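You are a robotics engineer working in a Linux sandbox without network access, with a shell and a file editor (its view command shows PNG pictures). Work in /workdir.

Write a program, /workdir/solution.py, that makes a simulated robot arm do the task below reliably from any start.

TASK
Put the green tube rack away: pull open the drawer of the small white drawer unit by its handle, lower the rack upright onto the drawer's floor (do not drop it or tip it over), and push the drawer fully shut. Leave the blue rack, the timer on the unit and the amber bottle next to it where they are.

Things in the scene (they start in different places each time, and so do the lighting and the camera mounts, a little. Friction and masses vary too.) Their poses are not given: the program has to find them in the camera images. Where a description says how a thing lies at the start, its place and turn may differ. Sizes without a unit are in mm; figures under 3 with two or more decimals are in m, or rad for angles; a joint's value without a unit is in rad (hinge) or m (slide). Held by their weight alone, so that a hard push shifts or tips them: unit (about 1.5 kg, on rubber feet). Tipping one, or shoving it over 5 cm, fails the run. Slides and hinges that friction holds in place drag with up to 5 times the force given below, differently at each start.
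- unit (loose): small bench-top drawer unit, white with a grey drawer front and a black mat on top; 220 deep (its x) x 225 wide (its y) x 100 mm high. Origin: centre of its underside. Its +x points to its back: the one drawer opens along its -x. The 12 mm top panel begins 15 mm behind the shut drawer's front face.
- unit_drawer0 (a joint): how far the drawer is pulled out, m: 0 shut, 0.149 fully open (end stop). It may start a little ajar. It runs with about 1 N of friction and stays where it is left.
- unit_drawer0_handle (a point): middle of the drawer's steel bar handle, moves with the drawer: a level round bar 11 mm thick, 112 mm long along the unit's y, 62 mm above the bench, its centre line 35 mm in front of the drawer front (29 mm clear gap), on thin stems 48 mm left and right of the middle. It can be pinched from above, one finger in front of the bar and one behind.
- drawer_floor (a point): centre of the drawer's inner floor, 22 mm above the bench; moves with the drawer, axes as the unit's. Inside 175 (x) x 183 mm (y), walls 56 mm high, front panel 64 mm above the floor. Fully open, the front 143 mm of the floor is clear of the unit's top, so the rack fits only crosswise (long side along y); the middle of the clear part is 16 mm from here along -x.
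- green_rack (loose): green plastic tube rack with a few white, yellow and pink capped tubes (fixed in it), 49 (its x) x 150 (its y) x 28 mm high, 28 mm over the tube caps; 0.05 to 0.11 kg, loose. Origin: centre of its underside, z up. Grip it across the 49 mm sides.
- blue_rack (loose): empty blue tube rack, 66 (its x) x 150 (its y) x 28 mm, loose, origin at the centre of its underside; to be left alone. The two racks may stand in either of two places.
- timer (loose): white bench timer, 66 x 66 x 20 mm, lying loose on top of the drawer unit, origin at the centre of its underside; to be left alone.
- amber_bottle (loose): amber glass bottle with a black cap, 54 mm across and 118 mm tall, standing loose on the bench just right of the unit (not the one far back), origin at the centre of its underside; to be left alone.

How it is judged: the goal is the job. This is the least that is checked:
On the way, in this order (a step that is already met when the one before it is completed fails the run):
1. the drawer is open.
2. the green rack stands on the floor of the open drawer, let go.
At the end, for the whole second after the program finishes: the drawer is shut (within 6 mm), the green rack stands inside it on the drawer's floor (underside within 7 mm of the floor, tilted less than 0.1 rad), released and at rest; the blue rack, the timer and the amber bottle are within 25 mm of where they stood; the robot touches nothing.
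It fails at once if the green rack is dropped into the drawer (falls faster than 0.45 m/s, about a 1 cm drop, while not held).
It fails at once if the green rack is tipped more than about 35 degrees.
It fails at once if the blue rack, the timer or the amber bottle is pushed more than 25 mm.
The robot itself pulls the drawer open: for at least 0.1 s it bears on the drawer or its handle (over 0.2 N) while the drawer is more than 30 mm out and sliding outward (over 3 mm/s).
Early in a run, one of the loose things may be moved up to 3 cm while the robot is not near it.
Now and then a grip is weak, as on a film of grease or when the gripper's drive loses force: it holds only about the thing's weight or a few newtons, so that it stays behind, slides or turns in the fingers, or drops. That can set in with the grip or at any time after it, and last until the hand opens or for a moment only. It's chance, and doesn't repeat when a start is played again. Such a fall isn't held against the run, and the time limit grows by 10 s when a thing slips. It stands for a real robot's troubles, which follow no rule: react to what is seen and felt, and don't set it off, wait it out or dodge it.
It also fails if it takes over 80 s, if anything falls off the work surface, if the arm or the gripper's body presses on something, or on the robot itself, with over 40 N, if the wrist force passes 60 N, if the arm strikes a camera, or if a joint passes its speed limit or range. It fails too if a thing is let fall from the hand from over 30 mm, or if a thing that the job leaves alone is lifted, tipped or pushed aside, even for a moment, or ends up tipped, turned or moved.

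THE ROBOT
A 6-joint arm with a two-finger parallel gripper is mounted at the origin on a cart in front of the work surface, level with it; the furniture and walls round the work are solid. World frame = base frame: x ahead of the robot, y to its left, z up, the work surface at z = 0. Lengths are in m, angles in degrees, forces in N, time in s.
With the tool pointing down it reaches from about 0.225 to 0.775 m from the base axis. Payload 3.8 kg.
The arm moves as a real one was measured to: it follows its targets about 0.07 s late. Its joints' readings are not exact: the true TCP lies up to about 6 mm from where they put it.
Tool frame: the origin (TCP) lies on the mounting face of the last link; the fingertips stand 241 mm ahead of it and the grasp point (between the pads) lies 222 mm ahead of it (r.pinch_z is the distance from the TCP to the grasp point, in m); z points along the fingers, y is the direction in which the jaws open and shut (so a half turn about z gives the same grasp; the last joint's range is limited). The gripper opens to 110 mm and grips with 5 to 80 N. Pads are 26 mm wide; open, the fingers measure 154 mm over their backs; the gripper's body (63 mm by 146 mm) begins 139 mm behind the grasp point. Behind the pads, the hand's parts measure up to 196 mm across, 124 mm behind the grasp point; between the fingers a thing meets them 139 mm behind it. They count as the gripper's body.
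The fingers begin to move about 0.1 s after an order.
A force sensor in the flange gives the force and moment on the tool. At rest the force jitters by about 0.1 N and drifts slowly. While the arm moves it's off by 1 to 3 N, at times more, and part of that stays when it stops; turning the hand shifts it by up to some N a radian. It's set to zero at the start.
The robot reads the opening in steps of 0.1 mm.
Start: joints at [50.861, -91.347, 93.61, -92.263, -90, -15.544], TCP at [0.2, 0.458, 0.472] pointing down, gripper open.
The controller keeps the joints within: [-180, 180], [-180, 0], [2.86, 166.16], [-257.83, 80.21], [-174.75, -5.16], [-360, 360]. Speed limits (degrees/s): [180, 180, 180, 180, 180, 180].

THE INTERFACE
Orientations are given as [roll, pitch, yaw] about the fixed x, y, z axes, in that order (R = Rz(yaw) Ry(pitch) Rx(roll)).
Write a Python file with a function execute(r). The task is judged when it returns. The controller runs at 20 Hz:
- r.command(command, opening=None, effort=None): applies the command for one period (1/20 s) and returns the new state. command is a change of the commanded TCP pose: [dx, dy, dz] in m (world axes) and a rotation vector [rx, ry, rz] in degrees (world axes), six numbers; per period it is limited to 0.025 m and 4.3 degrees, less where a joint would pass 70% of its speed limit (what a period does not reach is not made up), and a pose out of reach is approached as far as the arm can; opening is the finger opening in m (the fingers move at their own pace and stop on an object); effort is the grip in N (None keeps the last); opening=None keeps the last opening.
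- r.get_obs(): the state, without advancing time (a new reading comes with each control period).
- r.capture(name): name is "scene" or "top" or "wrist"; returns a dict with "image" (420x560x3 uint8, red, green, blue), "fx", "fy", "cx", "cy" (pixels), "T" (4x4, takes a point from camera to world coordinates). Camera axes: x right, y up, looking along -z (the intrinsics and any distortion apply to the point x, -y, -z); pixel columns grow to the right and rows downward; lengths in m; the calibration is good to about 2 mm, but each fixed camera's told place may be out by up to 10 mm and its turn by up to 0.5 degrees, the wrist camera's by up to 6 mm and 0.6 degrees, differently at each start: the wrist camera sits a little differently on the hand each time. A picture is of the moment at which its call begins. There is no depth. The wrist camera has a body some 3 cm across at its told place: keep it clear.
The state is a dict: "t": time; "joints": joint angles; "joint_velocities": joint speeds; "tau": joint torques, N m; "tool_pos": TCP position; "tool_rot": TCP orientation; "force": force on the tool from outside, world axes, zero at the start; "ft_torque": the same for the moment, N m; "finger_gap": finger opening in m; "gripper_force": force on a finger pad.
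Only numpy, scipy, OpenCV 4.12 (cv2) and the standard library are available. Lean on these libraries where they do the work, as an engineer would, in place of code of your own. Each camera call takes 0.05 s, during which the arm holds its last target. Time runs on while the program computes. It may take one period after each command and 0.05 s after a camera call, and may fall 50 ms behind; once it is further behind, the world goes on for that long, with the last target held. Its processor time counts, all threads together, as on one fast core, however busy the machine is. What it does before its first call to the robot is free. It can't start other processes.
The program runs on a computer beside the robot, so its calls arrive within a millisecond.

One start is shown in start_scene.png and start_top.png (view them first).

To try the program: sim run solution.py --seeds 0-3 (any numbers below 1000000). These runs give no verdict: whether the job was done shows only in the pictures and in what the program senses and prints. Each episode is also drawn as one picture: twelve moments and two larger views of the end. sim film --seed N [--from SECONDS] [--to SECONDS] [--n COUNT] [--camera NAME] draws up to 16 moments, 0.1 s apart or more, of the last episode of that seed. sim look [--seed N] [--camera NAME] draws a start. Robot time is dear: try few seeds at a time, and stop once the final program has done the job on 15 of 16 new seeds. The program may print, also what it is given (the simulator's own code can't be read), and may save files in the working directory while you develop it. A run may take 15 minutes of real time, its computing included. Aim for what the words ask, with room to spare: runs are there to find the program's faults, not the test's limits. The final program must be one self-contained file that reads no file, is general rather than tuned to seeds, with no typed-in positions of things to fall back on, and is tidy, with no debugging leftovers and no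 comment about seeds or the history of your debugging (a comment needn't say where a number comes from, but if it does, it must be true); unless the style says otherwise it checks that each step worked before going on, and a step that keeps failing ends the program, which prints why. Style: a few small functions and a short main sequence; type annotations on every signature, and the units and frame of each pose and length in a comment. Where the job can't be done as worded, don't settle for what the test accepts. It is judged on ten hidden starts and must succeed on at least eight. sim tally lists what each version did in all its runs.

View /workdir/start_scene.png

View /workdir/start_top.png

```bash
cd /workdir; ls -la; sim --help; sim run --help; sim look --help; sim film --help; nproc; python3 -c "import cv2,scipy,sys;print(cv2.__version__,scipy.__version__,sys.version)"
```

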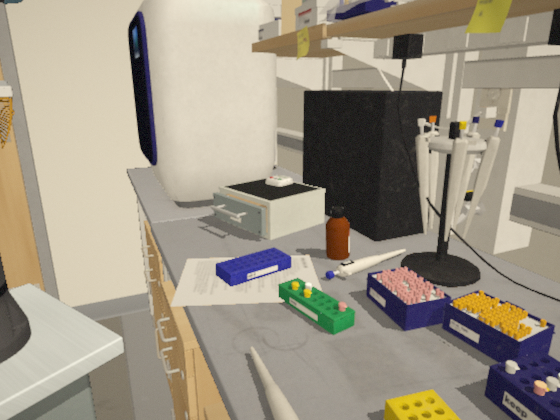

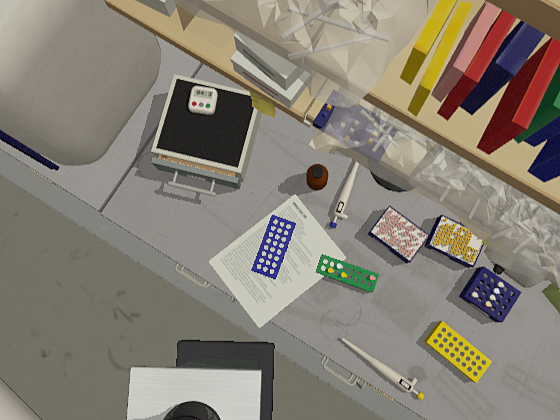

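```text
total 740
drwxr-xr-x  3 agent agent   4096 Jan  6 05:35 .
drwxr-xr-x 23 root  root    4096 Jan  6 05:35 ..
drwxr-xr-x  2 agent agent   4096 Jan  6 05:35 pics
-rw-r--r--  1 agent agent 349642 Jan  1  1970 start_scene.png
-rw-r--r--  1 agent agent 393058 Jan  1  1970 start_top.png
usage: sim [-h] {run,look,film,tally} ...

positional arguments:
  {run,look,film,tally}

options:
  -h, --help            show this help message and exit
usage: sim run [-h] [--seeds SEEDS] [--film] program

positional arguments:
  program

options:
  -h, --help     show this help message and exit
  --seeds SEEDS
  --film
usage: sim look [-h] [--seed SEED] [--camera CAMERA]

options:
  -h, --help       show this help message and exit
  --seed SEED
  --camera CAMERA
usage: sim film [-h] [--seed SEED] [--from START] [--to STOP] [--n N]
                [--camera CAMERA]

options:
  -h, --help       show this help message and exit
  --seed SEED
  --from START
  --to STOP
  --n N
  --camera CAMERA
4
4.12.0 1.16.1 3.13.15 (main, Aug  5 2026, 12:25:43) [GCC 15.3.0]
```

```bash
cd /workdir; for s in 1 2 3 4 5 6; do sim look --seed $s --camera top; done; sim look --seed 1 --camera wrist; sim look --seed 1; ls pics
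```

```text
picture: /workdir/pics/look_1.png
picture: /workdir/pics/look_2.png
picture: /workdir/pics/look_3.png
picture: /workdir/pics/look_4.png
picture: /workdir/pics/look_5.png
picture: /workdir/pics/look_6.png
picture: /workdir/pics/look_7.png
picture: /workdir/pics/look_8.png
look_1.png
look_2.png
look_3.png
look_4.png
look_5.png
look_6.png
look_7.png
look_8.png
```

```bash
cd /workdir; python3 -c "
import cv2,numpy as np
I=[cv2.imread(f'pics/look_{i}.png') for i in range(1,9)]
print([i.shape for i in I])
I=[cv2.resize(i,(560,420)) for i in I]+[np.zeros((420,560,3),np.uint8)]
cv2.imwrite('m.png',np.vstack([np.hstack(I[k:k+3]) for k in (0,3,6)]))"
```

View /workdir/m.png

```text
[(420, 560, 3), (420, 560, 3), (420, 560, 3), (420, 560, 3), (420, 560, 3), (420, 560, 3), (420, 560, 3), (420, 560, 3)]
```

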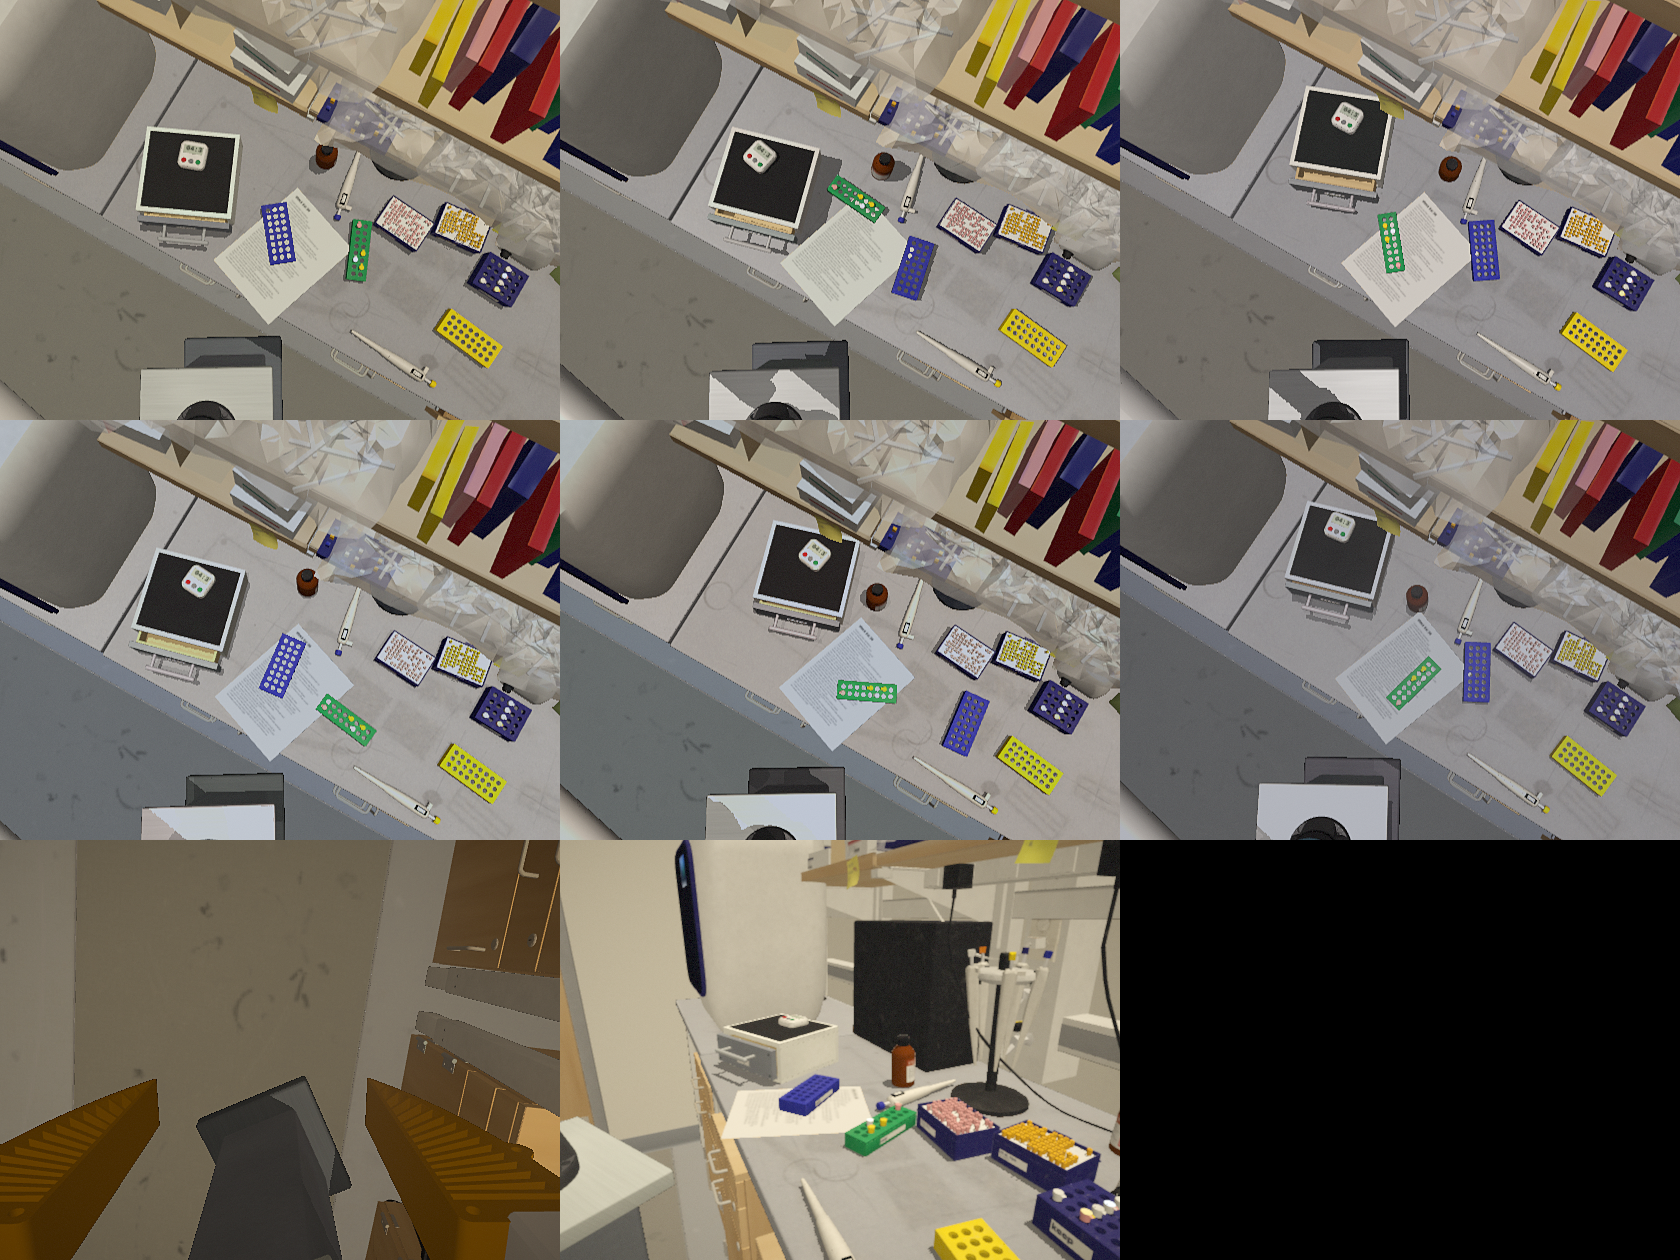

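```bash
cd /workdir; mkdir -p dev; cat > dev/p0.py <<'E'
import numpy as np, pickle, time
def execute(r):
    np.set_printoptions(precision=4,suppress=True)
    print(r.get_obs(), r.pinch_z, [a for a in dir(r) if a[0]!='_'])
    d={}
    for n in ("scene","top","wrist"):
        c=r.capture(n); d[n]=c
        print(n,{k:v for k,v in c.items() if k!='image'})
    pickle.dump(d,open('/workdir/dev/c0.pkl','wb'))
E
sim run dev/p0.py --seeds 2; ls dev pics
```

```text
seed 2: ran (1.45 s)
  peaks (forces smoothed over 0.04 s; joint_speed as a share of its limit): {'wrist_N': 0.03, 'joint_speed': 0.0}
  printed:
    {'t': 0.0, 'joints': array([ 50.8622, -91.3464,  93.6105, -92.2629, -90.0009, -15.5434]), 'joint_velocities': array([-0.0506, -0.0563,  0.0726,  0.0041,  0.089 , -0.0818]), 'tau': array([  0.0161, -23.439 , -24.5957,  -2.8599,   0.0033,  -0.0145]), 'tool_pos': array([0.2001, 0.4582, 0.4724]), 'tool_rot': array([-179.9994,   -0.0014, -113.5944]), 'force': array([0., 0., 0.]), 'ft_torque': array([-0.0001,  0.0007,  0.0005]), 'gripper_force': 0.0, 'finger_gap': 0.11048400000000001} 0.2224 ['Unreachable', 'capture', 'command', 'get_obs', 'pinch_z']
    scene {'fx': 404.81486506486476, 'fy': 404.81486506486476, 'cx': 277.0553408971048, 'cy': 212.05286684024227, 'T': array([[ 0.5714,  0.2655, -0.7765, -0.1703],
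           [-0.8207,  0.1853, -0.5406, -0.7031],
           [ 0.0003,  0.9461,  0.3238,  0.3781],
           [ 0.    ,  0.    ,  0.    ,  1.    ]])}
    top {'fx': 548.3346501489889, 'fy': 548.3346501489889, 'cx': 286.5438373357087, 'cy': 204.1129160362888, 'T': array([[-0.0296,  0.983 , -0.1814,  0.3078],
           [-0.9995, -0.0308, -0.0036, -0.194 ],
           [-0.0092,  0.1812,  0.9834,  1.4058],
           [ 0.    ,  0.    ,  0.    ,  1.    ]])}
    wrist {'fx': 439.2726042861376, 'fy': 439.2726042861376, 'cx': 279.4598640518118, 'cy': 210.38614865388485, 'T': array([[ 0.9161,  0.3894,  0.0956,  0.2364],
           [-0.401 ,  0.8898,  0.218 ,  0.529 ],
           [-0.0002, -0.2381,  0.9713,  0.4525],
           [ 0.    ,  0.    ,  0.    ,  1.    ]])}
1 run
dev:
c0.pkl
p0.py

pics:
look_1.png
look_2.png
look_3.png
look_4.png
look_5.png
look_6.png
look_7.png
look_8.png
```

```bash
cd /workdir; cat > dev/u.py <<'E'
import numpy as np, cv2, pickle
np.set_printoptions(precision=4,suppress=True)
def proj(c,P):
    T=c['T'];q=(np.asarray(P)-T[:3,3])@T[:3,:3]
    return np.stack([c['cx']+c['fx']*q[...,0]/-q[...,2],c['cy']+c['fy']*q[...,1]/q[...,2]],-1)
def ray(c,u,v):
    return c['T'][:3,:3]@np.array([(u-c['cx'])/c['fx'],-(v-c['cy'])/c['fy'],-1])
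def hit(c,u,v,z):
    d=ray(c,u,v);o=c['T'][:3,3];return o+d*(z-o[2])/d[2]
def tri(L):
    A=0;b=0
    for c,u,v in L:
        d=ray(c,u,v);d/=np.linalg.norm(d);M=np.eye(3)-np.outer(d,d);A=A+M;b=b+M@c['T'][:3,3]
    return np.linalg.solve(A,b)
E
cd dev; python3 -c "
from u import *
d=pickle.load(open('c0.pkl','rb'))
o=[]
for n in ('scene','top'):
    c=d[n];I=cv2.resize(c['image'][...,::-1],None,fx=2,fy=2,interpolation=cv2.INTER_CUBIC)
    if n=='top':
      for x in np.arange(.1,.91,.1):
        for y in np.arange(-.7,.41,.1):
            p=(proj(c,[x,y,0])*2).astype(int);cv2.circle(I,tuple(map(int,p)),2,(0,0,255),-1);cv2.putText(I,'%.1f,%.1f'%(x,y),tuple(map(int,p)),0,.35,(0,0,255))
    o.append(I)
cv2.imwrite('../m.png',np.vstack(o))"
```

View /workdir/m.png

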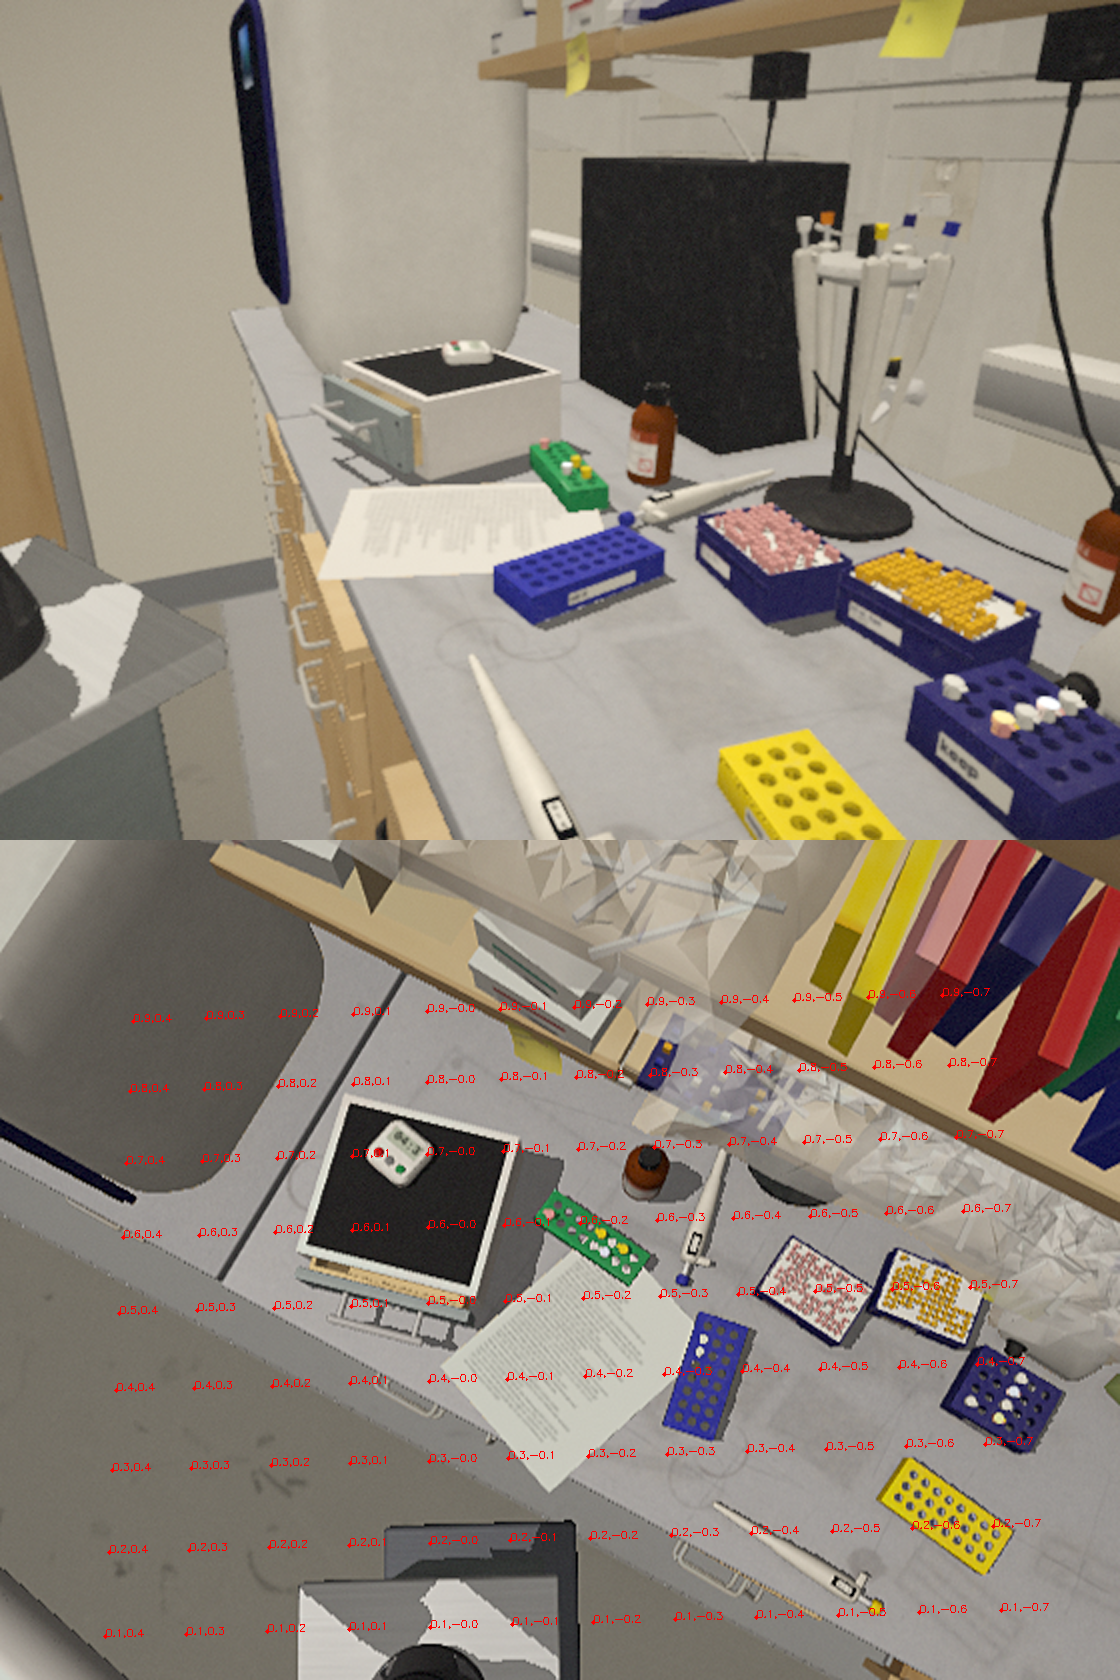

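```bash
cd /workdir/dev; python3 -c "
from u import *
d=pickle.load(open('c0.pkl','rb'));s=d['scene'];t=d['top']
print('shelf corner',tri([(s,240,39),(t,106,13)]))
print('note',tri([(s,288,46),(t,268,112)]))
for p in [(106,13),(200,62),(318,124)]: print(hit(t,*p,.47))
print('bottle',tri([(s,328,193),(t,325,158)]))
print('appliance',tri([(s,143,151),(t,66,179)]), hit(t,0,145,.3))
print('unit corners',[hit(t,*p,.1) for p in [(149,206),(174,128),(260,150),(237,229)]], tri([(s,213,200),(t,237,229)]))
print('pip stand',hit(s,420,252,.01),hit(s,400,125,.28))
print('tipbox',tri([(s,349,259),(t,378,224)]))
print('cap',tri([(s,272,221),(t,274,186)]))
"
```

```text
shelf corner [0.8462 0.1352 0.4761]
note [ 0.6593 -0.159   0.4377]
[0.8523 0.1346 0.47  ]
[ 0.749  -0.0404  0.47  ]
[ 0.6238 -0.2508  0.47  ]
bottle [ 0.6546 -0.2816  0.1125]
appliance [0.6099 0.3311 0.1539] [0.6569 0.4086 0.3   ]
unit corners [array([0.5544, 0.1445, 0.1   ]), array([0.75  , 0.0853, 0.1   ]), array([ 0.6864, -0.1277,  0.1   ]), array([ 0.4916, -0.0683,  0.1   ])] [ 0.4893 -0.0656  0.0983]
pip stand [ 0.6702 -0.4979  0.01  ] [ 0.6518 -0.4328  0.28  ]
tipbox [ 0.4996 -0.4132  0.0376]
cap [ 0.6064 -0.1538  0.0297]
```

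```bash
cd /workdir; cat > dev/p1.py <<'E'
import numpy as np, pickle
def execute(r):
    s=r.get_obs(); cur=np.r_[s['tool_pos'],s['tool_rot'][2]]; out=[]
    def go(p,op=None):
        nonlocal cur
        p=np.array(p,float);d=p-cur;n=int(max(np.linalg.norm(d[:3])/.25,abs(d[3])/40,.4)*20)
        w=np.diff((1-np.cos(np.linspace(0,np.pi,n+1)))/2)
        for k in w: r.command([*(d[:3]*k),0,0,d[3]*k],op)
        for k in range(10):
            s=r.command([0]*6,op)
            if k in(1,3,5,9): print(k,np.round((s['tool_pos']-p[:3])*1e3,2),s['tool_rot'].round(2),s['force'].round(2),s['finger_gap'])
        cur=p; out.append((s,{n:r.capture(n) for n in('wrist','top','scene')}))
    go(cur)
    go([.47,.03,.40,-107])
    go([.47,.03,.36,-107],.04)
    go([.47,.03,.36,-107],.0)
    go([.52,-.19,.40,-125],.075)
    pickle.dump(out,open('/workdir/dev/c1.pkl','wb'))
E
sim run dev/p1.py --seeds 2; cd dev; python3 -c "
from u import *
d=pickle.load(open('c1.pkl','rb'))
I=[cv2.resize(d[i][1][n]['image'][...,::-1],None,fx=1.6,fy=1.6,interpolation=cv2.INTER_CUBIC) for i,n in [(1,'wrist'),(2,'wrist'),(3,'wrist'),(4,'wrist'),(4,'scene'),(2,'top')]]
cv2.imwrite('../m.png',np.vstack([np.hstack(I[k:k+2]) for k in (0,2,4)]))"
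```

View /workdir/m.png

```text
seed 2: ran (8.65 s)
  peaks (forces smoothed over 0.04 s; joint_speed as a share of its limit): {'wrist_N': 2.14, 'joint_speed': 0.34}
  printed:
    1 [ 0.01 -0.    0.01] [-180.     0.  -113.6] [-0.13  0.01 -0.13] 0.11048400000000001
    3 [ 0.01 -0.01  0.01] [ 180.     -0.   -113.59] [ 0.09 -0.12 -0.24] 0.11048400000000001
    5 [0.01 0.   0.01] [ 180.      0.   -113.59] [0.13 0.12 0.01] 0.11048400000000001
    9 [0.   0.01 0.01] [ 180.      0.   -113.59] [-0.13  0.24  0.23] 0.11048400000000001
    1 [ 0.03 -0.08 -0.08] [ 179.99   -0.   -107.02] [ 0.63 -0.25  0.14] 0.11048400000000001
    3 [ 0.03 -0.04 -0.03] [ 180.     -0.   -107.01] [ 0.24 -0.43  0.21] 0.11048400000000001
    5 [ 0.01 -0.01  0.  ] [ 180.   -0. -107.] [ 0.41 -0.43  0.36] 0.11048400000000001
    9 [0.   0.   0.01] [-180.   -0. -107.] [ 0.45 -0.42  0.35] 0.11048400000000001
    1 [-0.02  0.   -0.13] [ 179.95   -0.   -107.  ] [-0.68 -0.41  0.57] 0.040128000000000004
    3 [ 0.01 -0.   -0.06] [ 179.99   -0.   -107.  ] [ 0.1  -0.55  0.81] 0.039996000000000004
    5 [ 0.01 -0.   -0.01] [ 180.   -0. -107.] [ 0.26 -0.15  0.72] 0.039996000000000004
    9 [ 0.01 -0.    0.02] [-180.    0. -107.] [ 0.3  -0.23  0.98] 0.039996000000000004
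    1 [ 0.01 -0.01 -0.  ] [ 180.    0. -107.] [ 0.27 -0.13  1.05] 0.00039600000000000003
    3 [ 0.01 -0.01 -0.  ] [ 180.   -0. -107.] [ 0.28 -0.09  1.21] 0.00039600000000000003
    5 [ 0.01 -0.01  0.  ] [ 180.    0. -107.] [ 0.57 -0.34  1.  ] 0.00039600000000000003
    9 [ 0.   -0.01 -0.  ] [ 180.    0. -107.] [ 0.36 -0.06  0.79] 0.00039600000000000003
    1 [-0.02 -0.21 -0.1 ] [-1.8000e+02 -1.0000e-02 -1.2502e+02] [ 0.94 -0.58 -0.46] 0.074976
    3 [ 0.   -0.12 -0.03] [ 180.      0.   -125.01] [ 0.49 -0.16 -0.18] 0.074976
    5 [ 0.01 -0.03  0.  ] [-180.    0. -125.] [ 0.47 -0.07 -0.15] 0.074976
    9 [0.   0.01 0.02] [-180.    0. -125.] [ 0.36 -0.48  0.02] 0.074976
seed 2 drawn, picture: /workdir/pics/film_2_2.png
1 run
```

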